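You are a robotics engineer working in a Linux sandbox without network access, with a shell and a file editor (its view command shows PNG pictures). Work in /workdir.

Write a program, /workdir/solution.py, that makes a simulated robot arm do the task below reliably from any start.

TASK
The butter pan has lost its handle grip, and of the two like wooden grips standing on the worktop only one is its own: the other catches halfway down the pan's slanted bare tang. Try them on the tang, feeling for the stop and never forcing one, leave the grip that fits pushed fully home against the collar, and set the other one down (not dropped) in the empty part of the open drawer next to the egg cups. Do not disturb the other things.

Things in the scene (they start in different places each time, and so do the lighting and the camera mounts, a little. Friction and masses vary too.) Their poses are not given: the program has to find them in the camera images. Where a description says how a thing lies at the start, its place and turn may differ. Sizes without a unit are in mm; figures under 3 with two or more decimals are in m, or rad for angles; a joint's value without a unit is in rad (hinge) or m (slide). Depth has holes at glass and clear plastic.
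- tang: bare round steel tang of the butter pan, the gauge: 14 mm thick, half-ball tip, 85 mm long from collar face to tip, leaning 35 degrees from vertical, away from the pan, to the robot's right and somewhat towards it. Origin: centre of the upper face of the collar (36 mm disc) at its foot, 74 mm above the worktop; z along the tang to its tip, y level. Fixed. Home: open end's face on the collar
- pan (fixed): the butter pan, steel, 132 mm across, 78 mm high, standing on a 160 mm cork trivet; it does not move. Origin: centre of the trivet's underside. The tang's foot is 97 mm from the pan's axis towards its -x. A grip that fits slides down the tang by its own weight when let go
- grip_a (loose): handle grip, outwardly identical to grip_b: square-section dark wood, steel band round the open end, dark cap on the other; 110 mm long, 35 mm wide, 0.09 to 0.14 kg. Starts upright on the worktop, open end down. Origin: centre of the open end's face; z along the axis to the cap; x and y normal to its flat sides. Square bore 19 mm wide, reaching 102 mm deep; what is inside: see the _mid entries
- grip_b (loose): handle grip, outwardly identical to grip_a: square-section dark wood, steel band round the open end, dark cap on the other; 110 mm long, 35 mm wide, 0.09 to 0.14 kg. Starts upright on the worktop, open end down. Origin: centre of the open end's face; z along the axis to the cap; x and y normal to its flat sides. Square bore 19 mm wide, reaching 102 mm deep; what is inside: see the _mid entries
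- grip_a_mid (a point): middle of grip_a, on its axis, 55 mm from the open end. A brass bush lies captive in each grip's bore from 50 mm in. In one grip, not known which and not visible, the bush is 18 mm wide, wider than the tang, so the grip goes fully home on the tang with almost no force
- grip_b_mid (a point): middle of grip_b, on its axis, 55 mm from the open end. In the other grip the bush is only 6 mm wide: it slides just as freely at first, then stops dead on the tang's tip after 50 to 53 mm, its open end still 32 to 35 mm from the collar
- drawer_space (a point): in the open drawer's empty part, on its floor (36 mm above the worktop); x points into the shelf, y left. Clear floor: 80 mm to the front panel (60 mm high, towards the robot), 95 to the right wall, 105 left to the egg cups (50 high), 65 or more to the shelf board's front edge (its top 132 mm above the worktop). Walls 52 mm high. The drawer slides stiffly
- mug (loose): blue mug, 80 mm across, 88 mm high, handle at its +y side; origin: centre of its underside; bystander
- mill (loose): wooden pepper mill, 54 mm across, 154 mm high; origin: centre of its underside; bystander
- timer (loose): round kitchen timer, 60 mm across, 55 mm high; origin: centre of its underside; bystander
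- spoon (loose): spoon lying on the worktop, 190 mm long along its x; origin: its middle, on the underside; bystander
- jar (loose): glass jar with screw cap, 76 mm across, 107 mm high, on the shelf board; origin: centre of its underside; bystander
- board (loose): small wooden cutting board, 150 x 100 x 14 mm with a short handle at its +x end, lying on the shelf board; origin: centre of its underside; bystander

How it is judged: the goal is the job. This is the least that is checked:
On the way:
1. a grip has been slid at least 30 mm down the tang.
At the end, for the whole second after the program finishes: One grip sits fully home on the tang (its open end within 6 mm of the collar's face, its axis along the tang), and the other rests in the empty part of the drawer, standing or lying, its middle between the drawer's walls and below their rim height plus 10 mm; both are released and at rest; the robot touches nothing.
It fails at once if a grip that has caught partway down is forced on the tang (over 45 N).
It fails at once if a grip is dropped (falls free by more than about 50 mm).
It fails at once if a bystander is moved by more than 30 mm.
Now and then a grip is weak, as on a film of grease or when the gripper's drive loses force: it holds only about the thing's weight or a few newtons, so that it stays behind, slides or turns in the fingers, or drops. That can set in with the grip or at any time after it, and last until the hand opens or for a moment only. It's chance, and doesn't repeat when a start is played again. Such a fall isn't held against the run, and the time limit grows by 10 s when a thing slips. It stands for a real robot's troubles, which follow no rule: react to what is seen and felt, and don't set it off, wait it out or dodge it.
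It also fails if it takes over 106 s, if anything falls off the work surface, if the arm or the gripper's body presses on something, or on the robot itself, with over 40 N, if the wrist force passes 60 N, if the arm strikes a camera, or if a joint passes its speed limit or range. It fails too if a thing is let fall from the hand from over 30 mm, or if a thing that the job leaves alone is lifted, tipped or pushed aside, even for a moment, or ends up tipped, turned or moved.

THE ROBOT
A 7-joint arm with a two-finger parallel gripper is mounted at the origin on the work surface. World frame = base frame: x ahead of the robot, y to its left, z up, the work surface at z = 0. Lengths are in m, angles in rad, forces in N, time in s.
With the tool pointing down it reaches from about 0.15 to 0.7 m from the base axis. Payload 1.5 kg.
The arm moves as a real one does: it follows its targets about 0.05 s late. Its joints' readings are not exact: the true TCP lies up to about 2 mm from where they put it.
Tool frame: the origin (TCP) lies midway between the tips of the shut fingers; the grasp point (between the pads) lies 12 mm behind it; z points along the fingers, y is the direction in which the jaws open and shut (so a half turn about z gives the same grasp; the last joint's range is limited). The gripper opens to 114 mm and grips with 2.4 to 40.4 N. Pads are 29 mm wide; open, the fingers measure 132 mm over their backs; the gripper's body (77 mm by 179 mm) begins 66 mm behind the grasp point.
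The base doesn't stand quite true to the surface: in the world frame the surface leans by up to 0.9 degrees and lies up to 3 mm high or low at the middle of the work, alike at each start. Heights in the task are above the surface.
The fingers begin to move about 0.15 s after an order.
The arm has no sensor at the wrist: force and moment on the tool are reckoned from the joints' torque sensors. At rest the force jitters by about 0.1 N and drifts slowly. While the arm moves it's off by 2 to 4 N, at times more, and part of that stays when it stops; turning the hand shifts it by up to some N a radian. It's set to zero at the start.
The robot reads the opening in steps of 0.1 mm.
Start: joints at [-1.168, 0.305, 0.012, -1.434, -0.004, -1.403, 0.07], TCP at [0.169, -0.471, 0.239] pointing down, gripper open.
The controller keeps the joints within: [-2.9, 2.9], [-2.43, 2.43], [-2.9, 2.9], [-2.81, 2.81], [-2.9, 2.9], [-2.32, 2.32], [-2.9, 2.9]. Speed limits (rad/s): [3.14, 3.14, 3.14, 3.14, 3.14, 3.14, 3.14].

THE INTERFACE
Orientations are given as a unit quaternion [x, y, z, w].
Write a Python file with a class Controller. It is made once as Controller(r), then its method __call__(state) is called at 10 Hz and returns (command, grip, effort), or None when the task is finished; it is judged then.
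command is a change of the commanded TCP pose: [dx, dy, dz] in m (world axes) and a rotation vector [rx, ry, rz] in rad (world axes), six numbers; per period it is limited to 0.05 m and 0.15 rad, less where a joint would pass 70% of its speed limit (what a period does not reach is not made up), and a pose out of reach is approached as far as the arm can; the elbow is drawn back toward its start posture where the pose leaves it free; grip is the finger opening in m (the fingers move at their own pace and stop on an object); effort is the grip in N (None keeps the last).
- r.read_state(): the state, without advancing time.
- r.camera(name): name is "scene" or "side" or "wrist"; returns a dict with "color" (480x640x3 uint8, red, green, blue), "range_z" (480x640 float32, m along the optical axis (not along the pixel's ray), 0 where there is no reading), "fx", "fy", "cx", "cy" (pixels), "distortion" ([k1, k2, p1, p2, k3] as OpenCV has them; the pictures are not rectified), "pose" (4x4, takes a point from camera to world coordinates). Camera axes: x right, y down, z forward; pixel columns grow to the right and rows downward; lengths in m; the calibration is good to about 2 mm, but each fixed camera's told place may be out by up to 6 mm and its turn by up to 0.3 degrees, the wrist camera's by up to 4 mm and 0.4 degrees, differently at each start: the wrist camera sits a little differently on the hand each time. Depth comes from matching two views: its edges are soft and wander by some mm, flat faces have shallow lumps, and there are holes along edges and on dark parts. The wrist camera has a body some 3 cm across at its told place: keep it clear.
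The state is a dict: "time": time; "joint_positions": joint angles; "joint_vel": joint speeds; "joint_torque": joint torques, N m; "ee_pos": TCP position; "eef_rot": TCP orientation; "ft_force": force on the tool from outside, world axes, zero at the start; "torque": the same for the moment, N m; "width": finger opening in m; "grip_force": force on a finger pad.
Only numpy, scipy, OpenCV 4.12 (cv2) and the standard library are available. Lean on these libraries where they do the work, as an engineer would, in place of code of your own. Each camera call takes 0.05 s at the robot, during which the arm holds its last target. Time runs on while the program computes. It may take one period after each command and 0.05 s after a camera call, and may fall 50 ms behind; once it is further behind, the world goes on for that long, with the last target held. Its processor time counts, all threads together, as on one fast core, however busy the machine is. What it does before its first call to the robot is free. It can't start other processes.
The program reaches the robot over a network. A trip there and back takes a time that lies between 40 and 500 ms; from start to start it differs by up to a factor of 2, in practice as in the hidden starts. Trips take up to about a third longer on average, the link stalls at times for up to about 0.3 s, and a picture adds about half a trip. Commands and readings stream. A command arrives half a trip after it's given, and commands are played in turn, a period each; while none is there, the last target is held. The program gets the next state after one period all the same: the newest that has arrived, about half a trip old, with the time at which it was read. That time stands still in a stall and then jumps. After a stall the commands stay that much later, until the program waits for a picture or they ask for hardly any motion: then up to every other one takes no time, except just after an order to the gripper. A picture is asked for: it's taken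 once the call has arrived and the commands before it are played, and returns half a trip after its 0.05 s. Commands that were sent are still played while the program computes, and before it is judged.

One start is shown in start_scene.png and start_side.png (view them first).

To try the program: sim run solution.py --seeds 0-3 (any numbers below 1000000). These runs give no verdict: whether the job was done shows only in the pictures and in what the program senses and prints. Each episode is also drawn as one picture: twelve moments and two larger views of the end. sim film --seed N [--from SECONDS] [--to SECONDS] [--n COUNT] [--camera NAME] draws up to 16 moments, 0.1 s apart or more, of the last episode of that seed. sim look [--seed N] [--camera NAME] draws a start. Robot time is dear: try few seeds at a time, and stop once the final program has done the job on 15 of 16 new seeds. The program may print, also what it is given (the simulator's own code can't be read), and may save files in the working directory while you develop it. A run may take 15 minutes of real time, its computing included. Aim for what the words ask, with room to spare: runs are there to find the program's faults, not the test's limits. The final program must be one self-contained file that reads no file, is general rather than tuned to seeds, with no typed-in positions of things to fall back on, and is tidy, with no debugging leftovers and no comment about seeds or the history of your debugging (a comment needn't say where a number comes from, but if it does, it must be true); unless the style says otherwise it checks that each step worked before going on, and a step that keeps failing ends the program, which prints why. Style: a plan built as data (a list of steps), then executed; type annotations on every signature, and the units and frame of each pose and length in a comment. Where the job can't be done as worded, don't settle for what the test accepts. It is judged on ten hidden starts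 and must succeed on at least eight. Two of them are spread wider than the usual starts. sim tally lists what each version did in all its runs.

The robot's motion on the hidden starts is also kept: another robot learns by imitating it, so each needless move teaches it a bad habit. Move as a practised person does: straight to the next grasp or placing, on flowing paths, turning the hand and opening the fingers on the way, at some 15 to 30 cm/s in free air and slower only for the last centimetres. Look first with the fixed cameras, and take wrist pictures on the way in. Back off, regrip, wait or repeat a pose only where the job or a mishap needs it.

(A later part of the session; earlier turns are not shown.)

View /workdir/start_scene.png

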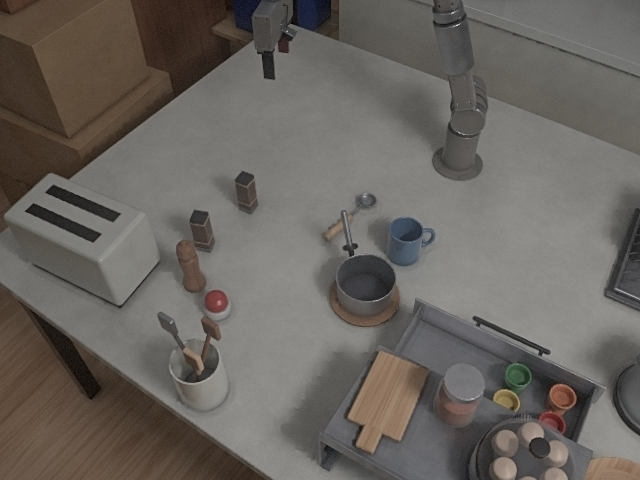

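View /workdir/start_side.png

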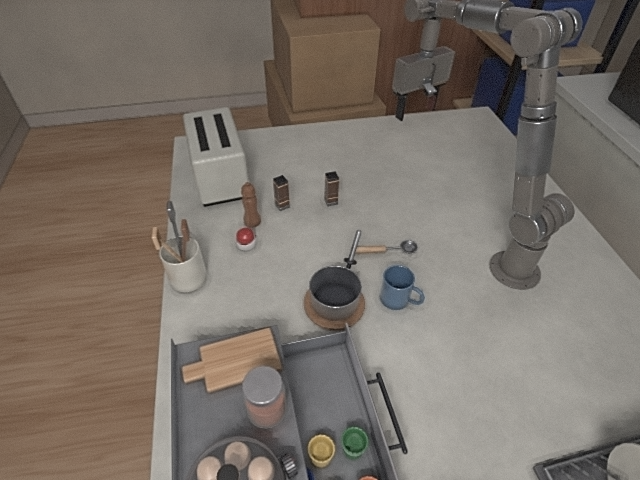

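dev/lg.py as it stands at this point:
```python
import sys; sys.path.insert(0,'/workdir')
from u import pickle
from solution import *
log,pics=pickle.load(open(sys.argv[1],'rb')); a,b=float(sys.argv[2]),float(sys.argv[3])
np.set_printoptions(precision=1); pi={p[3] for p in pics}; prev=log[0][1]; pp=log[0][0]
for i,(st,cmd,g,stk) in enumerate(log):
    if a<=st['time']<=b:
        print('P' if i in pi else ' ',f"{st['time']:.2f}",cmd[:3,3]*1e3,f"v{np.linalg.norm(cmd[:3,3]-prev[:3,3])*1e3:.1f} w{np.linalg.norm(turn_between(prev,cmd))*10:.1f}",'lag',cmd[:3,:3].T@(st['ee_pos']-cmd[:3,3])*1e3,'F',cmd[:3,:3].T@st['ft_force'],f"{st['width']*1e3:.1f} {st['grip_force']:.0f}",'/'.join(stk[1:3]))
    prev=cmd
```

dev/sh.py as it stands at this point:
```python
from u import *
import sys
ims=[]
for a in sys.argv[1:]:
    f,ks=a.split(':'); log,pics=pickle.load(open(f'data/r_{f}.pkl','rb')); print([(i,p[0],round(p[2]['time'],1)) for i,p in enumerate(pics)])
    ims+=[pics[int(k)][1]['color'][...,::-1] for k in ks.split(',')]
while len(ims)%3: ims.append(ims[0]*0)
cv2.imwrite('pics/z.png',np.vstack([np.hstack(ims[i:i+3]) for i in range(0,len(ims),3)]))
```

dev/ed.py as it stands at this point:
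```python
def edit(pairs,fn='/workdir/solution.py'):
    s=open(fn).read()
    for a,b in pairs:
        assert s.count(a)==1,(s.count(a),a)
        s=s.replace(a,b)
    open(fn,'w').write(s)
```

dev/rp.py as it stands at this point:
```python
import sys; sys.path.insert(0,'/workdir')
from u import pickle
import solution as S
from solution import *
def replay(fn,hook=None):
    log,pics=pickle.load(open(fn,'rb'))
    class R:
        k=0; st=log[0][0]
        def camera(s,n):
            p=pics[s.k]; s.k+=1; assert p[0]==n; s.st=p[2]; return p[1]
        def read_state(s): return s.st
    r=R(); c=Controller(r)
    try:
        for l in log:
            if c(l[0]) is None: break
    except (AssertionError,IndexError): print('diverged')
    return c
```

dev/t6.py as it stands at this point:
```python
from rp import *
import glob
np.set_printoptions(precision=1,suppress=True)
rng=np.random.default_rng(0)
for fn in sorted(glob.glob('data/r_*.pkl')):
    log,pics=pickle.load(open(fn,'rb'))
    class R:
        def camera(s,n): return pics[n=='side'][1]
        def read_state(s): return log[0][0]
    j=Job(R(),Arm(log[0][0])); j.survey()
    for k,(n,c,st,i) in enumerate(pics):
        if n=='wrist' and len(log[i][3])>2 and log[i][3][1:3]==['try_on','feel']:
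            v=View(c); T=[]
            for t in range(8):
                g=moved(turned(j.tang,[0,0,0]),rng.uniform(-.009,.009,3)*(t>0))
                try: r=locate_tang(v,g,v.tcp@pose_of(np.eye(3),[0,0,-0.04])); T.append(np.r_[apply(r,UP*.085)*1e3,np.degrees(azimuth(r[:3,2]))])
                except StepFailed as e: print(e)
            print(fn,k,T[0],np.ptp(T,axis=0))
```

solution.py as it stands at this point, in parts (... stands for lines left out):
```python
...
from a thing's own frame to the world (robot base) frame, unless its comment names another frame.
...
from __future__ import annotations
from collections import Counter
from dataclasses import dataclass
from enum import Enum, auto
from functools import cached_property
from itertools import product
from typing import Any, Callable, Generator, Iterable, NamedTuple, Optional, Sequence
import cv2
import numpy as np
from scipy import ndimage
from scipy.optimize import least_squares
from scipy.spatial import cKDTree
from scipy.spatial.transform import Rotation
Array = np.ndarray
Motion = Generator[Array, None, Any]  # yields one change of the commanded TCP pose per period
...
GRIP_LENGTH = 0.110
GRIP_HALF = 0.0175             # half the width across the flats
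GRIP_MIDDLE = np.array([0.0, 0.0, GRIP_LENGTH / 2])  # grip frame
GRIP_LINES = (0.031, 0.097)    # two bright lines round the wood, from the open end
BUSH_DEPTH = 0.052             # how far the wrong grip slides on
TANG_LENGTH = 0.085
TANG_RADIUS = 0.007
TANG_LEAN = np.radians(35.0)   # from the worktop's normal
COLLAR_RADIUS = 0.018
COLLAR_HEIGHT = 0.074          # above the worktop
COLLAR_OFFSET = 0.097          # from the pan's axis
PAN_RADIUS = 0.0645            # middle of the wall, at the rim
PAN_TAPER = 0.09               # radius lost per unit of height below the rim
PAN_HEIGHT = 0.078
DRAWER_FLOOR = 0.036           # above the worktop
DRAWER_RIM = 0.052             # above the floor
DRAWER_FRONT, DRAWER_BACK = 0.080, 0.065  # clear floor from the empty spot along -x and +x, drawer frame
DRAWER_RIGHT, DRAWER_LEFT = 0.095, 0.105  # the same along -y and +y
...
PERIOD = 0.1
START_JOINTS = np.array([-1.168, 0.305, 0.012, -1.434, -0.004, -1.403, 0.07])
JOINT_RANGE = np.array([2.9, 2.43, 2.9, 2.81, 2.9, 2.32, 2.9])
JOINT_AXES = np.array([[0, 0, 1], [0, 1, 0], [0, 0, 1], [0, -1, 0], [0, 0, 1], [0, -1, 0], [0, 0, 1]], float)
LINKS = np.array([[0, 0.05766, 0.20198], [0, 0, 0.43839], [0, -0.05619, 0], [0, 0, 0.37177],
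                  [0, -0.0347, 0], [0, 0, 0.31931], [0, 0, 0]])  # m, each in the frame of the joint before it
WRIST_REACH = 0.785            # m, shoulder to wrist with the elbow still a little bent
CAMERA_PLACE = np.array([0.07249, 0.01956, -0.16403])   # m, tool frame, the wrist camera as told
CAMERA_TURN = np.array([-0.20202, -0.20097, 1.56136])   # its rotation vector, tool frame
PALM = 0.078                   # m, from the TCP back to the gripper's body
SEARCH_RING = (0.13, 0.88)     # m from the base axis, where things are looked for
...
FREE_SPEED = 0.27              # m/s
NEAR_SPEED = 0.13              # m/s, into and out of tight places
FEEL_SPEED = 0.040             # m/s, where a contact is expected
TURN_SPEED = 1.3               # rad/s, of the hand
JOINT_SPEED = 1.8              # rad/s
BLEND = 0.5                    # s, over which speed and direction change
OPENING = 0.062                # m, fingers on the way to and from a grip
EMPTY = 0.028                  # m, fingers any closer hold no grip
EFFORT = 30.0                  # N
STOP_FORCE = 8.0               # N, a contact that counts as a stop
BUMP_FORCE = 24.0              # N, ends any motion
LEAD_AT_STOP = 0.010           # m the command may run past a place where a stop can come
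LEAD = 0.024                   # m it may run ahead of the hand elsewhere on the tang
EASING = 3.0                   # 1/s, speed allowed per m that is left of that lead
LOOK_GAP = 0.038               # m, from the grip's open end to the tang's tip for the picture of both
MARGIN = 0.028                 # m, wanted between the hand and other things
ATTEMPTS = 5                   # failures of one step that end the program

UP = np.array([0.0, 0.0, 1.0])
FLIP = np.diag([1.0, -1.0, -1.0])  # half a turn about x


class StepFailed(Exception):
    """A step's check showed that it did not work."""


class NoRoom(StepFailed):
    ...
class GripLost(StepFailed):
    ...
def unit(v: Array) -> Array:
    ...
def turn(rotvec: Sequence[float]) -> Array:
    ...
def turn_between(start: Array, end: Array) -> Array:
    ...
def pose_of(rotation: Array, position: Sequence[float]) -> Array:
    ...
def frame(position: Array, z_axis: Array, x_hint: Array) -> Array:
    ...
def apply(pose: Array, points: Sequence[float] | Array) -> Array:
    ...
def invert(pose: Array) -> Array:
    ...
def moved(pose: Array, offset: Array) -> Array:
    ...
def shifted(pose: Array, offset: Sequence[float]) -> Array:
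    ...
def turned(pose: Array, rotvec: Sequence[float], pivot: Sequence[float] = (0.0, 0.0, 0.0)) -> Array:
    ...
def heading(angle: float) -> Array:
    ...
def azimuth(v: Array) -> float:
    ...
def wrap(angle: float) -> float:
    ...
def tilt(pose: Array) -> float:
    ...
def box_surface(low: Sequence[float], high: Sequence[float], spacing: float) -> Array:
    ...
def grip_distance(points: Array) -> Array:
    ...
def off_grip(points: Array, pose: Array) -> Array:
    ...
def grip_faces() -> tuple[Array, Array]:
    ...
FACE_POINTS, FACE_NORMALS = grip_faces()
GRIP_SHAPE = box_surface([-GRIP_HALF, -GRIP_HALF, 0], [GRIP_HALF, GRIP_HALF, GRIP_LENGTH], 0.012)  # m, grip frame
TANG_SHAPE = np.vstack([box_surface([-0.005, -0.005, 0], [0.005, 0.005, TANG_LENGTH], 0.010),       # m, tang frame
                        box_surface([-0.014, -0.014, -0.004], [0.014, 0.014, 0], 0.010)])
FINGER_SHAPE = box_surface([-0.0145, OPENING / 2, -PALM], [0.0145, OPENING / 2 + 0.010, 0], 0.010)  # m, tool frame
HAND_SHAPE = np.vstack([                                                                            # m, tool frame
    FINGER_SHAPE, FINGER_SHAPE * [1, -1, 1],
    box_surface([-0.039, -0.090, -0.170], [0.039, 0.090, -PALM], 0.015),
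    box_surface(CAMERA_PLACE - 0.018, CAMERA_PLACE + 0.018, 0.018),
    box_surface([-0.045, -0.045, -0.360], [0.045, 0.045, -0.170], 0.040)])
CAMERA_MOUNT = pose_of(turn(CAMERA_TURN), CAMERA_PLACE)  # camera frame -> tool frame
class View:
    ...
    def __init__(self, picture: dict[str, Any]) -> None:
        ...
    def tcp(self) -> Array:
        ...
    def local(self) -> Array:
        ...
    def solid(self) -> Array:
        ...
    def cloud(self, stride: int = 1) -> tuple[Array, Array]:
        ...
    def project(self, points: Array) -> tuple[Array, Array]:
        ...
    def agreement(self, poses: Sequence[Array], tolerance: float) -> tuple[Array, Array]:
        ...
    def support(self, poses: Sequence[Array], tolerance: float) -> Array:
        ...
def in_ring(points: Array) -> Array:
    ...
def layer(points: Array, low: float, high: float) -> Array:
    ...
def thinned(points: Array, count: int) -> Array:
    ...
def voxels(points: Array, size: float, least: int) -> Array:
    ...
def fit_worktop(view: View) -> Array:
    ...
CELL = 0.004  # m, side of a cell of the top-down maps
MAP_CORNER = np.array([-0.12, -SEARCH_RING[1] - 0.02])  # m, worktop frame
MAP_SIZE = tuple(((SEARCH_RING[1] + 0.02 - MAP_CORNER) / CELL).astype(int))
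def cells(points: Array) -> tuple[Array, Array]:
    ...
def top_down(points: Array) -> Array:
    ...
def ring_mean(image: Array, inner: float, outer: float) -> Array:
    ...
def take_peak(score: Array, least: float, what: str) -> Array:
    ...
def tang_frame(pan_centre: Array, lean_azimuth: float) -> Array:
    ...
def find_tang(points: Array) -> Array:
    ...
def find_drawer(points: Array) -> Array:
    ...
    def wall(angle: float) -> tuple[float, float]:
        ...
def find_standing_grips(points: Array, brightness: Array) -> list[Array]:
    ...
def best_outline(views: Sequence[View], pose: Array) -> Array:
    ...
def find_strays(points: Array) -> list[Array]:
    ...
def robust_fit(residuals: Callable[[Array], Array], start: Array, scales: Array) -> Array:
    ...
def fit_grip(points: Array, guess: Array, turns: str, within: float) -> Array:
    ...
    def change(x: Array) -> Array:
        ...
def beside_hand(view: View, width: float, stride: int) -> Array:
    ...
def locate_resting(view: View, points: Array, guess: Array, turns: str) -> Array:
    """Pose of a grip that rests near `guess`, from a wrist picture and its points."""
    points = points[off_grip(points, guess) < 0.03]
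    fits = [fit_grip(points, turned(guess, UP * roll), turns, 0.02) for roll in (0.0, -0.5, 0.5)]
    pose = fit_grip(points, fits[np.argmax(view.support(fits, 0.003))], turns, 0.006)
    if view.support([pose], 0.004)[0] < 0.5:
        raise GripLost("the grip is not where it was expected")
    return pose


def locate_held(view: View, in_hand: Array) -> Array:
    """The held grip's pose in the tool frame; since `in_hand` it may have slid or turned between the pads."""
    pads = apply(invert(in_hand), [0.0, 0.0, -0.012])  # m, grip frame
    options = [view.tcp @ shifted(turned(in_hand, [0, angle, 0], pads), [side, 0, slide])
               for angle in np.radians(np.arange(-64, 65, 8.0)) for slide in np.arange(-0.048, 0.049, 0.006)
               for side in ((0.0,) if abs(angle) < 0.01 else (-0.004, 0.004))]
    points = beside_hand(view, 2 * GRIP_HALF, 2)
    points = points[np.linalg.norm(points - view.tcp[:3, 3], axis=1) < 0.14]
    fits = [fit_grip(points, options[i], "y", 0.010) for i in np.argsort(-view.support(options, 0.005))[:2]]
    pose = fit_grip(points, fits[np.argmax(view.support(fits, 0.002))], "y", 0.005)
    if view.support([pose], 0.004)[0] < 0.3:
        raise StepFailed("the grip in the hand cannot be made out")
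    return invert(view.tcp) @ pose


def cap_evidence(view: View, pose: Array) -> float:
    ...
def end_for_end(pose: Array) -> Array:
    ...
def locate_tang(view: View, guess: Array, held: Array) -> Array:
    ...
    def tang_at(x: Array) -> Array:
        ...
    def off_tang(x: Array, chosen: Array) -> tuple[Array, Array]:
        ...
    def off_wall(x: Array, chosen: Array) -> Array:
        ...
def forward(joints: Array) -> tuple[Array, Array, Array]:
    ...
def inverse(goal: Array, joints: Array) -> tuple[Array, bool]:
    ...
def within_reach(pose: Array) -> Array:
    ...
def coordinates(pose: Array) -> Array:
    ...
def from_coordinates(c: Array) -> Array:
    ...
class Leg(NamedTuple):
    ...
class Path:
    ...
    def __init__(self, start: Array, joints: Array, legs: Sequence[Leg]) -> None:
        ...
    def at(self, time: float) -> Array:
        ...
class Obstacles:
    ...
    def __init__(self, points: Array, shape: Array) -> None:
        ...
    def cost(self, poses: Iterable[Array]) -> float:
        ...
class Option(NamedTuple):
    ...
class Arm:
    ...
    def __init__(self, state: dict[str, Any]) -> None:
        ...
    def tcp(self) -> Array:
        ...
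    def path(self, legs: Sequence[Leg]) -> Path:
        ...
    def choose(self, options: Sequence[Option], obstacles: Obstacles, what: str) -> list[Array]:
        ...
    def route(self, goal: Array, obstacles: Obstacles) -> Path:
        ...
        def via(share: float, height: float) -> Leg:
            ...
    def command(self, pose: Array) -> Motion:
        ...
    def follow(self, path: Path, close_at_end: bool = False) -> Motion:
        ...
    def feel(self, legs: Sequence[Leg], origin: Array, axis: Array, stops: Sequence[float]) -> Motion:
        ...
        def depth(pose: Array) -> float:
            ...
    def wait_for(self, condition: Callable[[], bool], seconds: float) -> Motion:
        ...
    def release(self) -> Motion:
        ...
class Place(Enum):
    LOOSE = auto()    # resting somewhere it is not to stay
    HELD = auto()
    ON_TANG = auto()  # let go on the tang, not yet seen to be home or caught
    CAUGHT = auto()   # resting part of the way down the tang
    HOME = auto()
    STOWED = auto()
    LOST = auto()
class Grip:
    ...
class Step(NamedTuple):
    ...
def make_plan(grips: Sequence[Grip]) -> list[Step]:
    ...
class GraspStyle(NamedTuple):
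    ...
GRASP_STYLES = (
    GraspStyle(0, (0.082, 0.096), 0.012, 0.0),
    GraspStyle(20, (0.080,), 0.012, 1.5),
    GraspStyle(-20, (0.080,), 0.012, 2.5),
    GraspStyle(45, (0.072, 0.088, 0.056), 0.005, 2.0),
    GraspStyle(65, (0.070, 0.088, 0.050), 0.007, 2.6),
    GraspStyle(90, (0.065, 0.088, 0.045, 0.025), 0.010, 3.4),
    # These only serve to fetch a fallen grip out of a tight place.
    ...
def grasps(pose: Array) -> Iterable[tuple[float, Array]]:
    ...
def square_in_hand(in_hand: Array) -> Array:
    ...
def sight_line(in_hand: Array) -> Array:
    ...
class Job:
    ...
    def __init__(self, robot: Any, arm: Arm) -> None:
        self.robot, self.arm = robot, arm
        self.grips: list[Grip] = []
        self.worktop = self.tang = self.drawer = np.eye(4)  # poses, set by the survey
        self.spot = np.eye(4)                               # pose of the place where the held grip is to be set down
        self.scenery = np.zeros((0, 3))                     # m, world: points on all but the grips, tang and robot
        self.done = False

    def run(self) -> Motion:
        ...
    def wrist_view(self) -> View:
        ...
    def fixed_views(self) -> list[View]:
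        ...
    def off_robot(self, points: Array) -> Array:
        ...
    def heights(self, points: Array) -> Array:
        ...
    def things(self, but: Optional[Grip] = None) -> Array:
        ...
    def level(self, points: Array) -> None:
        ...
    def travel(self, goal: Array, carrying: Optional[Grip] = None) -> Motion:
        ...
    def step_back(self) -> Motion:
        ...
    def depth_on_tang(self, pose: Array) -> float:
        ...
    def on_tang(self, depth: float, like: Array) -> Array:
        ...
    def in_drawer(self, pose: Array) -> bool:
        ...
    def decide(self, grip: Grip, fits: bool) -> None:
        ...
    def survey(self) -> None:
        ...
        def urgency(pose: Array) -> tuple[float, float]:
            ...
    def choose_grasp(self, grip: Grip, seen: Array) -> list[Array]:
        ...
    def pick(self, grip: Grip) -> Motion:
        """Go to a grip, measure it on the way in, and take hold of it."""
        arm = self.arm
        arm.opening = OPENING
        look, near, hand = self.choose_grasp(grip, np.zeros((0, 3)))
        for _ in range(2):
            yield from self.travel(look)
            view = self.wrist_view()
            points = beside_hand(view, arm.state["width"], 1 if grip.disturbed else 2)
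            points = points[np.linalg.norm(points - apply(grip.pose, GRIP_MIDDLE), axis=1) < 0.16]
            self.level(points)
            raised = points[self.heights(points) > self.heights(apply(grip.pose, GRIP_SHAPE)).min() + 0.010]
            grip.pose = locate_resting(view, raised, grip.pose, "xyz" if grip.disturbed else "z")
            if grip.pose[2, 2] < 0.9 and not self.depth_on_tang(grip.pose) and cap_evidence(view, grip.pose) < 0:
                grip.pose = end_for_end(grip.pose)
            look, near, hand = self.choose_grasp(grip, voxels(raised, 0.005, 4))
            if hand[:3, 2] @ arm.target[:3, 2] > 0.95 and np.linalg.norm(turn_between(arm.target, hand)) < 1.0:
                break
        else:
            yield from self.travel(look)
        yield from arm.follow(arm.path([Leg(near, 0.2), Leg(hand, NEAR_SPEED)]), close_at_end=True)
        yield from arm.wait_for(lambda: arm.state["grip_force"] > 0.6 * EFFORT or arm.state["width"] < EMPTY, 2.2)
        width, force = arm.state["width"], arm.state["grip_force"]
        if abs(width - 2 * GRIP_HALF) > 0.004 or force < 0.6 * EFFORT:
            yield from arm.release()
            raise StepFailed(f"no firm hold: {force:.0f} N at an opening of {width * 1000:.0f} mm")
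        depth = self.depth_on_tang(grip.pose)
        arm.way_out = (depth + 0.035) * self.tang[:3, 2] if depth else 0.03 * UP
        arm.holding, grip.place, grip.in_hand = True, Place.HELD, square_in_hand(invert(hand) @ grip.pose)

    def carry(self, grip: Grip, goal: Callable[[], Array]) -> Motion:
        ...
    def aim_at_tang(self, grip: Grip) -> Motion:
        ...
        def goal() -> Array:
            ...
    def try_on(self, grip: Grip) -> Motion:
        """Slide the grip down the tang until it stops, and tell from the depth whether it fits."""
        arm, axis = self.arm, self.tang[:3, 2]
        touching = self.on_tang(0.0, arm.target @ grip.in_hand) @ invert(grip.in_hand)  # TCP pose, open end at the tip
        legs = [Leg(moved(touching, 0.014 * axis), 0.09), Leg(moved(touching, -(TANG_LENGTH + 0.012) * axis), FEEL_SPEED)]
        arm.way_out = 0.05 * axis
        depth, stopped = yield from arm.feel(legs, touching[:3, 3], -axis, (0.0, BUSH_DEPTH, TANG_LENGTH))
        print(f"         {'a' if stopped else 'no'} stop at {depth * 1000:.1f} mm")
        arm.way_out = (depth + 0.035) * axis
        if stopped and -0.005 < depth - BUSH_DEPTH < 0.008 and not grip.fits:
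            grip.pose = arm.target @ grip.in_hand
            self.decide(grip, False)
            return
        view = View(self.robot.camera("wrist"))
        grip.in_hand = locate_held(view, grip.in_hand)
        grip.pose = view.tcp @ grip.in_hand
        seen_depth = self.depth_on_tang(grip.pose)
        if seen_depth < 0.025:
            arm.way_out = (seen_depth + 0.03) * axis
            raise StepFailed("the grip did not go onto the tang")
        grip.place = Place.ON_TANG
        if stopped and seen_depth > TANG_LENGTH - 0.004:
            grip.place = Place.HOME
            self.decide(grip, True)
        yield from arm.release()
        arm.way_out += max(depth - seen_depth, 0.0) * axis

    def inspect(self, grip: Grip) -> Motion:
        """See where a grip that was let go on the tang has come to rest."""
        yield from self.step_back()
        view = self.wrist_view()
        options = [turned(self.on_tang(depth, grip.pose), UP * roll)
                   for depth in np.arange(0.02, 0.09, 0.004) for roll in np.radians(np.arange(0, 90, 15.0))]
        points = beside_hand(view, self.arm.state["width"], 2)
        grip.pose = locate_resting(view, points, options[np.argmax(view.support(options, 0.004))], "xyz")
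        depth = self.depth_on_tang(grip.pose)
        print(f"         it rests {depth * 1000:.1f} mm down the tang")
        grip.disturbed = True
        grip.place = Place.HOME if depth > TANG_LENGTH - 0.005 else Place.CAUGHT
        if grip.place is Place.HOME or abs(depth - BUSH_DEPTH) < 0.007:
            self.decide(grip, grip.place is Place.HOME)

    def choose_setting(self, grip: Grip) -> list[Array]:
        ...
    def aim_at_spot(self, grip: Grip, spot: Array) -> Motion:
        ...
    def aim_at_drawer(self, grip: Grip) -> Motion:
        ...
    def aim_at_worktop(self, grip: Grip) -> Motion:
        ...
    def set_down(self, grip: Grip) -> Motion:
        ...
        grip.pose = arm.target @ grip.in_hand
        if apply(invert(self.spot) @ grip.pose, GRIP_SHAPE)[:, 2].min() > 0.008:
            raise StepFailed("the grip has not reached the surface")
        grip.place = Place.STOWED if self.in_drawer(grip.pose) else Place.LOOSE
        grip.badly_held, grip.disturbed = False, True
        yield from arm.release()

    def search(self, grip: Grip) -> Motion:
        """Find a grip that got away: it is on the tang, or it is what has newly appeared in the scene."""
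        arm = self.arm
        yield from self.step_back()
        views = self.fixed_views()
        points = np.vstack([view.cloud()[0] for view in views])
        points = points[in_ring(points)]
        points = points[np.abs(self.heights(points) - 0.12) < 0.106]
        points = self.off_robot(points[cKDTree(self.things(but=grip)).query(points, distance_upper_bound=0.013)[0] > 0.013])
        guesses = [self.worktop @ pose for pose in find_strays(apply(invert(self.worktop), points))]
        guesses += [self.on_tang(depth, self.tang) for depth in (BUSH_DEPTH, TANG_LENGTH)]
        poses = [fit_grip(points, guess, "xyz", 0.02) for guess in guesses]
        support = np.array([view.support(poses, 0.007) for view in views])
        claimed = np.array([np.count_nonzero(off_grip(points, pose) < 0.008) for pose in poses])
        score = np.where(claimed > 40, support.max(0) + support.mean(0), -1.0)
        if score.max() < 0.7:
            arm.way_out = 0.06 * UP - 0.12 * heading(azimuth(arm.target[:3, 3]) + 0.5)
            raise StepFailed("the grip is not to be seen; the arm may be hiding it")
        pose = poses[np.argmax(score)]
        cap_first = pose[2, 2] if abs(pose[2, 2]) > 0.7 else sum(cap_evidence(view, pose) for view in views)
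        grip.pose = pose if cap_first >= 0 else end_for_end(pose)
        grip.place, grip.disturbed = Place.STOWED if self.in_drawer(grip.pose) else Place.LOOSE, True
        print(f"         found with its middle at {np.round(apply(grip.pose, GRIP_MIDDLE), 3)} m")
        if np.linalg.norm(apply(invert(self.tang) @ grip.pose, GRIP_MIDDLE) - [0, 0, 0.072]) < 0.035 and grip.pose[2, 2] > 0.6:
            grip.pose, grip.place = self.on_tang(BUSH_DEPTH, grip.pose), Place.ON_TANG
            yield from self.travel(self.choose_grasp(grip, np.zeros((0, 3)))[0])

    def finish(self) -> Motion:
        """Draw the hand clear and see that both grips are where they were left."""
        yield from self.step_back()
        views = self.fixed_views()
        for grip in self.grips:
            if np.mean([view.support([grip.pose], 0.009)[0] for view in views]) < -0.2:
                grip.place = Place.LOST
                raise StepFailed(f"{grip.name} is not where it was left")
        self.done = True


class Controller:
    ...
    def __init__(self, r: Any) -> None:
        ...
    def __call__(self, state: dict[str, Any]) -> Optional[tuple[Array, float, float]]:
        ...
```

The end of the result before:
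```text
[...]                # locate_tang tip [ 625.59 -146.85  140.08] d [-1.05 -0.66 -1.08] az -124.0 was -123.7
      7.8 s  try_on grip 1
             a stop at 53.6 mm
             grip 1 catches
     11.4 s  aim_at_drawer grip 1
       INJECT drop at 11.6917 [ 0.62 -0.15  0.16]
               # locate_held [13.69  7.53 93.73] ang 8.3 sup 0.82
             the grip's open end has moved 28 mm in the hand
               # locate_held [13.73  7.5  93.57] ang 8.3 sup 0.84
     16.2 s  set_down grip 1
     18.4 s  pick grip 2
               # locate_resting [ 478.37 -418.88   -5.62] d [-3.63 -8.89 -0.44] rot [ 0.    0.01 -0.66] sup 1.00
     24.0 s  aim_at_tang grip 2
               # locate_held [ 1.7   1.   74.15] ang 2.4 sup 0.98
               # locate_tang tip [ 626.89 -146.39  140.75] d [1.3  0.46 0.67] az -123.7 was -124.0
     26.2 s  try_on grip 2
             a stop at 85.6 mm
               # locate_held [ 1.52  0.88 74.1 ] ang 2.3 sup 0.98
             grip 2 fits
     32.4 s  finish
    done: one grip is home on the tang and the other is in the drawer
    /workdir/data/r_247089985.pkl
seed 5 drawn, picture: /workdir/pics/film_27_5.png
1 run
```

```bash
cd /workdir; python3 dev/lg.py data/r_476241438.pkl 9.8 11.7; python3 dev/lg.py data/r_476241438.pkl 17.5 20.3;  python3 dev/sh.py 476241438:4,5,6,7 247089985:4 414014989:7
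```

View /workdir/pics/z.png

```text
  9.88 [ 416.7 -163.3  168.9] v4.0 w0.0 lag [  0.   -0.  -14.5] F [-0.3  1.7  0.1] 34.9 30 try_on/feel
  9.97 [ 417.9 -161.3  165.6] v4.0 w0.0 lag [  0.   -0.1 -14.8] F [-1.2  2.1  0.8] 34.9 30 try_on/feel
  10.08 [ 419.  -159.3  162.5] v3.9 w0.0 lag [  0.    0.  -14.8] F [-1.1  2.4  1.9] 34.9 30 try_on/feel
  10.17 [ 420.1 -157.5  159.5] v3.7 w0.0 lag [  0.1   0.  -15.5] F [-0.3  1.8  0.2] 34.9 30 try_on/feel
  10.27 [ 421.1 -155.7  156.6] v3.6 w0.0 lag [  0.    0.  -15.1] F [0.1 3.6 0.9] 34.9 30 try_on/feel
  10.38 [ 421.9 -154.4  154.6] v2.5 w0.0 lag [  0.2  -0.2 -13.1] F [-1.1  2.8  1.8] 40.8 0 try_on/feel
  10.49 [ 422.4 -153.5  153.1] v1.7 w0.0 lag [  0.3  -0.4 -10.6] F [-1.  1. -1.] 41.1 0 try_on/feel
  10.55 [ 422.7 -152.9  152.2] v1.2 w0.0 lag [  0.9   1.3 -11.5] F [-0.1  1.1 -2.4] 36.6 2 try_on/feel
  10.68 [ 421.1 -155.8  156.8] v5.7 w0.0 lag [ 0.6  2.6 -5.7] F [ -1.2   0.5 -16. ] 32.4 36 try_on/feel
  10.79 [ 419.4 -158.7  161.4] v5.7 w0.0 lag [0.9 2.9 0.1] F [ -2.3  -1.5 -23. ] 32.5 38 try_on/feel
  10.88 [ 419.  -159.3  162.4] v1.3 w0.0 lag [1.1 3.1 1.3] F [ -3.5  -2.9 -27. ] 32.3 38 aim_at_drawer/aim_at_spot
  11.08 [ 417.9 -161.3  165.6] v3.9 w0.0 lag [0.8 3.  5. ] F [-1.2 -0.3 -9.9] 32.1 32 aim_at_drawer/aim_at_spot
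  11.16 [ 416.  -164.6  170.9] v6.5 w0.0 lag [ 0.2  3.3 10.9] F [-0.3  2.  -4.7] 31.1 29 aim_at_drawer/aim_at_spot
  11.29 [ 414.8 -166.5  174. ] v3.9 w0.0 lag [ 0.7 -5.9 12.6] F [ -2.3  -7.6 -19.9] 5.6 13 aim_at_drawer/aim_at_spot
  11.41 [ 414.4 -167.4  175.4] v1.6 w0.0 lag [ 0.9 -7.9 14. ] F [ -1.9  -7.  -15.6] 0.6 8 aim_at_drawer/aim_at_spot
P 11.52 [ 414.7 -166.9  175.4] v0.6 w0.1 lag [ 0.6 -7.8 13.3] F [ 0.1 -2.5 -4.3] 0.5 3 pick/travel
  17.54 [ 434.  -131.5  104.9] v0.0 w0.0 lag [-1.8  0.3 -2.4] F [-0.  -0.8  2.3] 62.0 0 pick/wait_for
  17.70 [ 434.  -131.5  104.9] v0.0 w0.0 lag [-1.3  0.5  0.4] F [-0.4 -0.7  1.3] 61.2 0 pick/wait_for
  17.80 [ 434.  -131.5  104.9] v0.0 w0.0 lag [-0.7 -0.2  0.3] F [-0.7 -0.5  1.3] 52.4 0 pick/wait_for
  17.88 [ 434.  -131.5  104.9] v0.0 w0.0 lag [ 0.2 -0.7 -0. ] F [ 0.6 -0.6  1.4] 44.3 0 pick/wait_for
  18.00 [ 434.  -131.5  106.2] v1.3 w0.0 lag [ 1.9 -0.2  0.6] F [-0.4  0.6  1.8] 35.0 30 aim_at_drawer/aim_at_spot
  18.21 [ 434.  -131.5  110.1] v3.9 w0.0 lag [ 4.  -0.5  3.9] F [-0.5  1.6  1.4] 35.0 30 aim_at_drawer/aim_at_spot
  18.31 [ 434.3 -130.5  116.8] v6.8 w0.0 lag [ 6.7 -0.9 10.1] F [-0.2  1.7  1. ] 35.0 30 aim_at_drawer/aim_at_spot
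  18.41 [ 435.6 -125.8  127. ] v11.3 w0.1 lag [ 7.3 -1.  21.1] F [-0.1  1.9  3.6] 35.0 30 aim_at_drawer/aim_at_spot
  18.47 [ 438.1 -117.   140.6] v16.4 w0.2 lag [ 4.9 -0.6 37.1] F [0.9 0.9 4.2] 35.0 30 aim_at_drawer/aim_at_spot
  18.61 [ 441.8 -103.9  155.2] v20.0 w0.3 lag [-5.4  0.3 51.2] F [1.4 0.9 2.7] 35.0 30 aim_at_drawer/aim_at_spot
  18.68 [447.  -85.7 167.3] v22.5 w0.5 lag [-20.9   2.3  66.7] F [-0.1  2.1 15. ] 35.0 30 aim_at_drawer/aim_at_spot
  18.78 [446.3 -87.8 165.8] v2.7 w0.0 lag [-31.8   1.8  57.2] F [-9.1  8.1 41.2] 35.0 30 aim_at_drawer/aim_at_spot
  18.91 [444.  -94.1 161.2] v8.1 w0.1 lag [-34.5   0.7  40.1] F [-14.2  15.2  54.3] 35.4 30 aim_at_drawer/aim_at_spot
  18.98 [ 440.5 -104.1  154. ] v12.9 w0.2 lag [-29.8  -0.7  14.2] F [-19.3   7.8  46.9] 35.0 29 aim_at_drawer/aim_at_spot
  19.11 [ 436.8 -114.8  146.3] v13.6 w0.2 lag [-23.2  -3.3 -13. ] F [-18.4   1.   13.1] 34.2 28 aim_at_drawer/aim_at_spot
  19.19 [ 433.  -125.4  138.6] v13.6 w0.2 lag [-13.6  -3.8 -31. ] F [-16.2  -4.4  -8.5] 34.0 29 aim_at_drawer/aim_at_spot
  19.28 [ 430.  -133.9  132.4] v10.9 w0.2 lag [ -4.2  -3.7 -44.1] F [-14.1  -7.4 -19.7] 33.9 29 aim_at_drawer/aim_at_spot
  19.37 [ 430.3 -132.5  134.7] v2.7 w0.0 lag [ -1.   -2.5 -41.6] F [-14.6 -12.9 -36.4] 33.7 30 aim_at_drawer/aim_at_spot
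  19.48 [ 431.2 -128.5  141.3] v7.8 w0.1 lag [-10.2   0.9 -25.6] F [-19.  -10.8 -28.6] 33.5 31 aim_at_drawer/aim_at_spot
  19.59 [ 432.1 -124.   148.9] v8.9 w0.1 lag [0.7 0.9 9.1] F [-1.9 -5.   3.5] 33.0 31 aim_at_drawer/aim_at_spot
  19.68 [ 433.1 -119.4  156.5] v8.9 w0.1 lag [ 4.1  2.4 22.9] F [ 2.8 -0.8 -2.9] 33.0 31 aim_at_drawer/aim_at_spot
  19.77 [ 434.  -114.9  164. ] v8.9 w0.1 lag [ 3.2  2.4 31.5] F [ 2.6 -0.   0.4] 32.9 31 aim_at_drawer/aim_at_spot
  19.89 [ 434.7 -111.7  169.3] v6.2 w0.1 lag [-1.5  1.8 32.9] F [1.5 2.1 3.2] 32.9 31 aim_at_drawer/aim_at_spot
  20.00 [ 435.1 -109.8  172.5] v3.7 w0.0 lag [-3.8 -0.  27.6] F [-0.8 -1.8  2. ] 16.3 0 aim_at_drawer/aim_at_spot
  20.10 [ 435.3 -109.   173.8] v1.5 w0.0 lag [-3.2  0.2 19.1] F [-1.7  0.   4. ] 2.2 0 aim_at_drawer/aim_at_spot
P 20.21 [ 434.1 -109.3  174.4] v1.3 w0.0 lag [0.  0.9 9. ] F [-1.7 -2.2  1.7] 0.4 0 search/step_back
[(0, 'scene', 0.2), (1, 'side', 0.5), (2, 'wrist', 3.2), (3, 'wrist', 7.5), (4, 'scene', 11.9), (5, 'side', 12.2), (6, 'wrist', 14.5), (7, 'wrist', 16.1), (8, 'scene', 20.6), (9, 'side', 20.9), (10, 'scene', 22.9), (11, 'side', 23.3), (12, 'wrist', 25.8), (13, 'wrist', 27.7), (14, 'wrist', 32.5), (15, 'scene', 36.1), (16, 'side', 36.4)]
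[(0, 'scene', 0.4), (1, 'side', 0.8), (2, 'wrist', 4.0), (3, 'wrist', 7.8), (4, 'wrist', 15.1), (5, 'wrist', 16.2), (6, 'wrist', 22.3), (7, 'wrist', 26.2), (8, 'wrist', 31.8), (9, 'scene', 33.7), (10, 'side', 34.2)]
[(0, 'scene', 0.2), (1, 'side', 0.6), (2, 'wrist', 3.6), (3, 'scene', 7.0), (4, 'side', 7.3), (5, 'wrist', 8.8), (6, 'wrist', 12.7), (7, 'wrist', 18.3), (8, 'wrist', 20.8), (9, 'wrist', 22.0), (10, 'wrist', 27.9), (11, 'wrist', 34.5), (12, 'wrist', 38.4), (13, 'wrist', 44.8), (14, 'scene', 46.8), (15, 'side', 47.2)]
```

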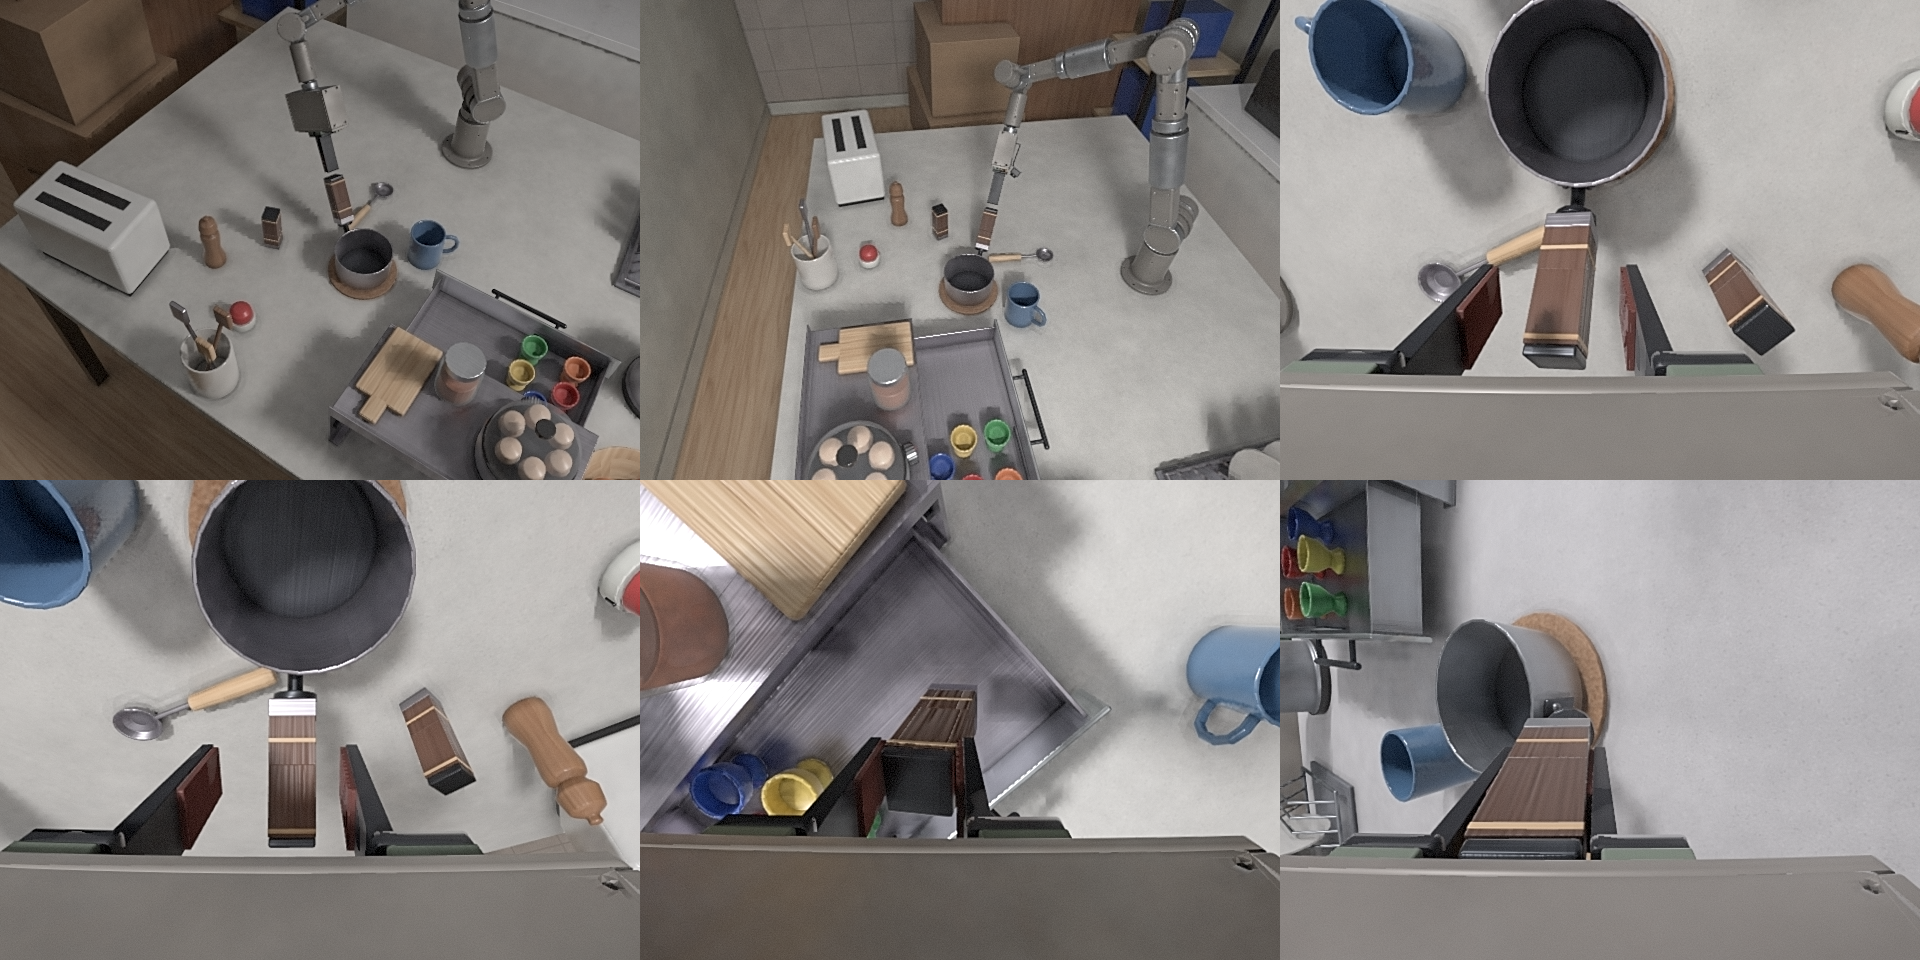

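```bash
cd /workdir; cat > dev/e5.py <<'E'
from ed import edit
s=open('/workdir/solution.py').read()
a=s.index("        print(f\"         {'a' if stopped"); b=s.index("    def inspect(")
s=s[:a]+'''        arm.way_out = (depth + 0.035) * axis
        # The hand's depth is the grip's only if the grip has kept its place between the pads.
        view = View(self.robot.camera("wrist"))
        before, grip.in_hand = grip.in_hand, locate_held(view, grip.in_hand)
        grip.pose = view.tcp @ grip.in_hand
        seen = self.depth_on_tang(grip.pose)
        print(f"         {'a' if stopped else 'no'} stop felt at {depth * 1000:.1f} mm; the grip is {seen * 1000:.1f} mm on")
        arm.way_out = (seen + 0.035) * axis
        if seen < 0.025:
            raise StepFailed("the grip did not go onto the tang")
        steady = np.linalg.norm(grip.in_hand[:3, 3] - before[:3, 3]) < 0.010
        if stopped and steady and abs(seen - BUSH_DEPTH) < 0.006 and not grip.fits:
            self.decide(grip, False)
            return
        grip.place = Place.ON_TANG
        if stopped and seen > TANG_LENGTH - 0.004:
            grip.place = Place.HOME
            self.decide(grip, True)
        yield from arm.release()
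        arm.way_out += max(depth - seen, 0.0) * axis

'''+s[b:]
a=s.index("    def search("); b=s.index("    def finish(")
s=s[:a]+'''    def seen_on_tang(self, views: Sequence[View]) -> bool:
        """Whether the fixed cameras, whose poses are some mm out, show a grip on the tang."""
        options = [shifted(turned(self.on_tang(depth, self.tang), UP * roll), [x, y, 0]) for depth, roll, x, y in product(
            (BUSH_DEPTH, TANG_LENGTH), (0.0, 0.5, 1.0), (-0.006, 0.0, 0.006), (-0.006, 0.0, 0.006))]
        support = [view.support(options, 0.006).max() for view in views]
        return max(support) > 0.6 and min(support) > -0.05

    def find_fallen(self, views: Sequence[View], grip: Grip) -> Optional[Array]:
        """Pose of a grip among what has appeared in the scene since the survey, if there is one."""
        points = np.vstack([view.cloud()[0] for view in views])
        points = points[in_ring(points)]
        heights = self.heights(points)
        points = points[(heights > 0.014) & (heights < 0.22)]
        points = self.off_robot(points[cKDTree(self.things(but=grip)).query(points, distance_upper_bound=0.013)[0] > 0.013])
        poses = [fit_grip(points, self.worktop @ guess, "xyz", 0.02) for guess in find_strays(apply(invert(self.worktop), points))]
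        if not poses:
            return None
        support = np.array([view.support(poses, 0.007) for view in views])
        score = support.max(0) + support.mean(0)
        pose = poses[np.argmax(score)]
        cap_first = pose[2, 2] if abs(pose[2, 2]) > 0.8 else sum(cap_evidence(view, pose) for view in views)
        return None if score.max() < 0.7 else pose if cap_first >= 0 else end_for_end(pose)

    def search(self, grip: Grip) -> Motion:
        """Find a grip that got away: it is on the tang, or it has fallen or stayed behind somewhere."""
        yield from self.step_back()
        views = self.fixed_views()
        taken = any(other.place in (Place.HOME, Place.CAUGHT, Place.ON_TANG) for other in self.grips)
        if not taken and self.seen_on_tang(views):
            grip.pose, grip.place = self.on_tang(BUSH_DEPTH, grip.pose), Place.ON_TANG
            yield from self.travel(self.choose_grasp(grip, NO_POINTS)[0])
            return
        pose = self.find_fallen(views, grip)
        if pose is None:
            self.arm.way_out = 0.06 * UP - 0.12 * heading(azimuth(self.arm.target[:3, 3]) + 0.5)
            raise StepFailed("the grip is not to be seen; the arm may be hiding it")
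        grip.pose, grip.disturbed = pose, True
        grip.place = Place.STOWED if self.in_drawer(pose) else Place.LOOSE
        print(f"         found with its middle at {np.round(apply(pose, GRIP_MIDDLE), 3)} m")

'''+s[b:]
open('/workdir/solution.py','w').write(s)
edit([
("self.choose_grasp(grip, np.zeros((0, 3)))","self.choose_grasp(grip, NO_POINTS)"),
("self.scenery = np.zeros((0, 3))    ","self.scenery = NO_POINTS           "),
("FLIP = np.diag","NO_POINTS = np.zeros((0, 3))\nFLIP = np.diag"),
("0.004)[0] < 0.5:","0.004)[0] < 0.65:"),
("""    pose = fit_grip(points, fits[np.argmax(view.support(fits, 0.002))], "y", 0.005)
""","""    pose = fit_grip(points, fits[np.argmax(view.support(fits, 0.002))], "y", 0.005)
    square = view.support([pose], 0.002)[0]
    if square < 0.85:  # held by its very end, a grip can sit askew
        askew = fit_grip(points, pose, "xyz", 0.008)
        pose = askew if view.support([askew], 0.002)[0] > square + 0.08 else pose
"""),
("""            if grip.pose[2, 2] < 0.9 and not self.depth_on_tang(grip.pose) and cap_evidence(view, grip.pose) < 0:
""","""            toppled = grip.pose[2, 2] < 0.9 and not self.depth_on_tang(grip.pose)
            if toppled and (self.depth_on_tang(end_for_end(grip.pose)) or cap_evidence(view, grip.pose) < 0):
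"""),
("""        return max(support) > 0.6""","""        print('DBG',support)
        return max(support) > 0.6"""),
])
E
python3 dev/e5.py; cat > dev/t7.py <<'E'
from rp import *
import glob
np.set_printoptions(precision=1,suppress=True)
for fn in sorted(glob.glob('data/r_*.pkl')):
    log,pics=pickle.load(open(fn,'rb'))
    class R:
        k=0
        def camera(s,n): return pics[s.k+(n=='side')][1]
        def read_state(s): return pics[s.k+1][2]
    r=R(); j=Job(r,Arm(log[0][0])); j.survey(); print(fn)
    for k,(n,c,st,i) in enumerate(pics):
        if n=='wrist' and log[i][3][1:3]==['try_on','feel']:
            v=View(c); j.tang=locate_tang(v,j.tang,v.tcp@pose_of(np.eye(3),[0,0,-0.04]))
        if n=='scene': r.k=k; print('  ',k,round(st['time']),end=' '); j.seen_on_tang(j.fixed_views())
log,pics=pickle.load(open('data/r_247089985.pkl','rb')); v=View(pics[4][1]); h=locate_held(v,pose_of(np.diag([-1.,1,-1]),[0,0,0.07])); print(h[:3,3]*1e3,np.degrees(h[:3,:3]),v.support([v.tcp@h],0.002))
E
python3 dev/t7.py | sed 's/np.float64//g; s/\(\.[0-9][0-9]\)[0-9]*/\1/g' | paste -s | sed 's/data\//\n/g'; sed -i "/DBG/d" solution.py
```

```text

r_162181704.pkl	   0 0 DBG [(-0.61), (-0.68)]	   4 8 DBG [(-0.60), (-0.59)]	   13 42 DBG [(0.85), (0.19)]	
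r_167489761.pkl	   0 0 DBG [(-0.61), (-0.68)]	   7 24 DBG [(0.87), (0.19)]	
r_170185208.pkl	   0 0 DBG [(-0.58), (-0.59)]	   7 26 DBG [(0.85), (0.95)]	
r_172466729.pkl	   0 0 DBG [(-0.59), (-0.54)]	   7 28 DBG [(0.64), (0.22)]	
r_175329035.pkl	   0 0 DBG [(-0.59), (-0.58)]	   8 34 DBG [(0.78), (0.90)]	
r_207299713.pkl	   0 0 DBG [(-0.59), (-0.64)]	   7 28 DBG [(0.86), (0.94)]	
r_214671754.pkl	   0 0 DBG [(-0.60), (-0.62)]	   3 8 DBG [(-0.59), (-0.80)]	
r_216576493.pkl	   0 0 DBG [(-0.62), (-0.61)]	   7 27 DBG [(0.80), (0.83)]	
r_220404197.pkl	   0 0 DBG [(-0.57), (-0.63)]	   7 28 DBG [(0.84), (0.91)]	
r_247089985.pkl	   0 0 DBG [(-0.59), (-0.58)]	   9 34 DBG [(0.85), (0.96)]	
r_307968971.pkl	   0 0 DBG [(-0.58), (-0.59)]	
r_322930565.pkl	   0 0 DBG [(-0.59), (-0.58)]	   4 14 DBG [(-0.60), (0.04)]	   14 56 DBG [(0.73), (0.84)]	
r_367055438.pkl	   0 0 DBG [(-0.61), (-0.68)]	   4 8 DBG [(-0.49), (-0.61)]	   15 47 DBG [(0.83), (0.17)]	
r_414014989.pkl	   0 0 DBG [(-0.58), (-0.64)]	   3 7 DBG [(-0.62), (-0.55)]	   14 47 DBG [(0.80), (0.66)]	
r_468986861.pkl	   0 0 DBG [(-0.61), (-0.68)]	   4 8 DBG [(-0.55), (-0.69)]	
r_476241438.pkl	   0 0 DBG [(-0.61), (-0.68)]	   4 12 DBG [(0.93), (0.87)]	   8 21 DBG [(0.54), (0.57)]	   10 23 DBG [(0.88), (0.86)]	   15 36 DBG [(0.93), (0.24)]	
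r_507080822.pkl	   0 0 DBG [(-0.58), (-0.59)]	   4 9 DBG [(-0.54), (-0.77)]	   13 38 DBG [(0.77), (0.86)]	
r_517843130.pkl	   0 0 DBG [(-0.58), (-0.59)]	   7 22 DBG [(0.82), (0.96)]	   9 23 DBG [(0.97), (0.97)]	[13.5 17.3 92.5] [[-56.7  -0.3  -8.2]	 [  1.1  56.5  -9.4]	 [  8.1  -9.4 -55.9]] [0.9]
```

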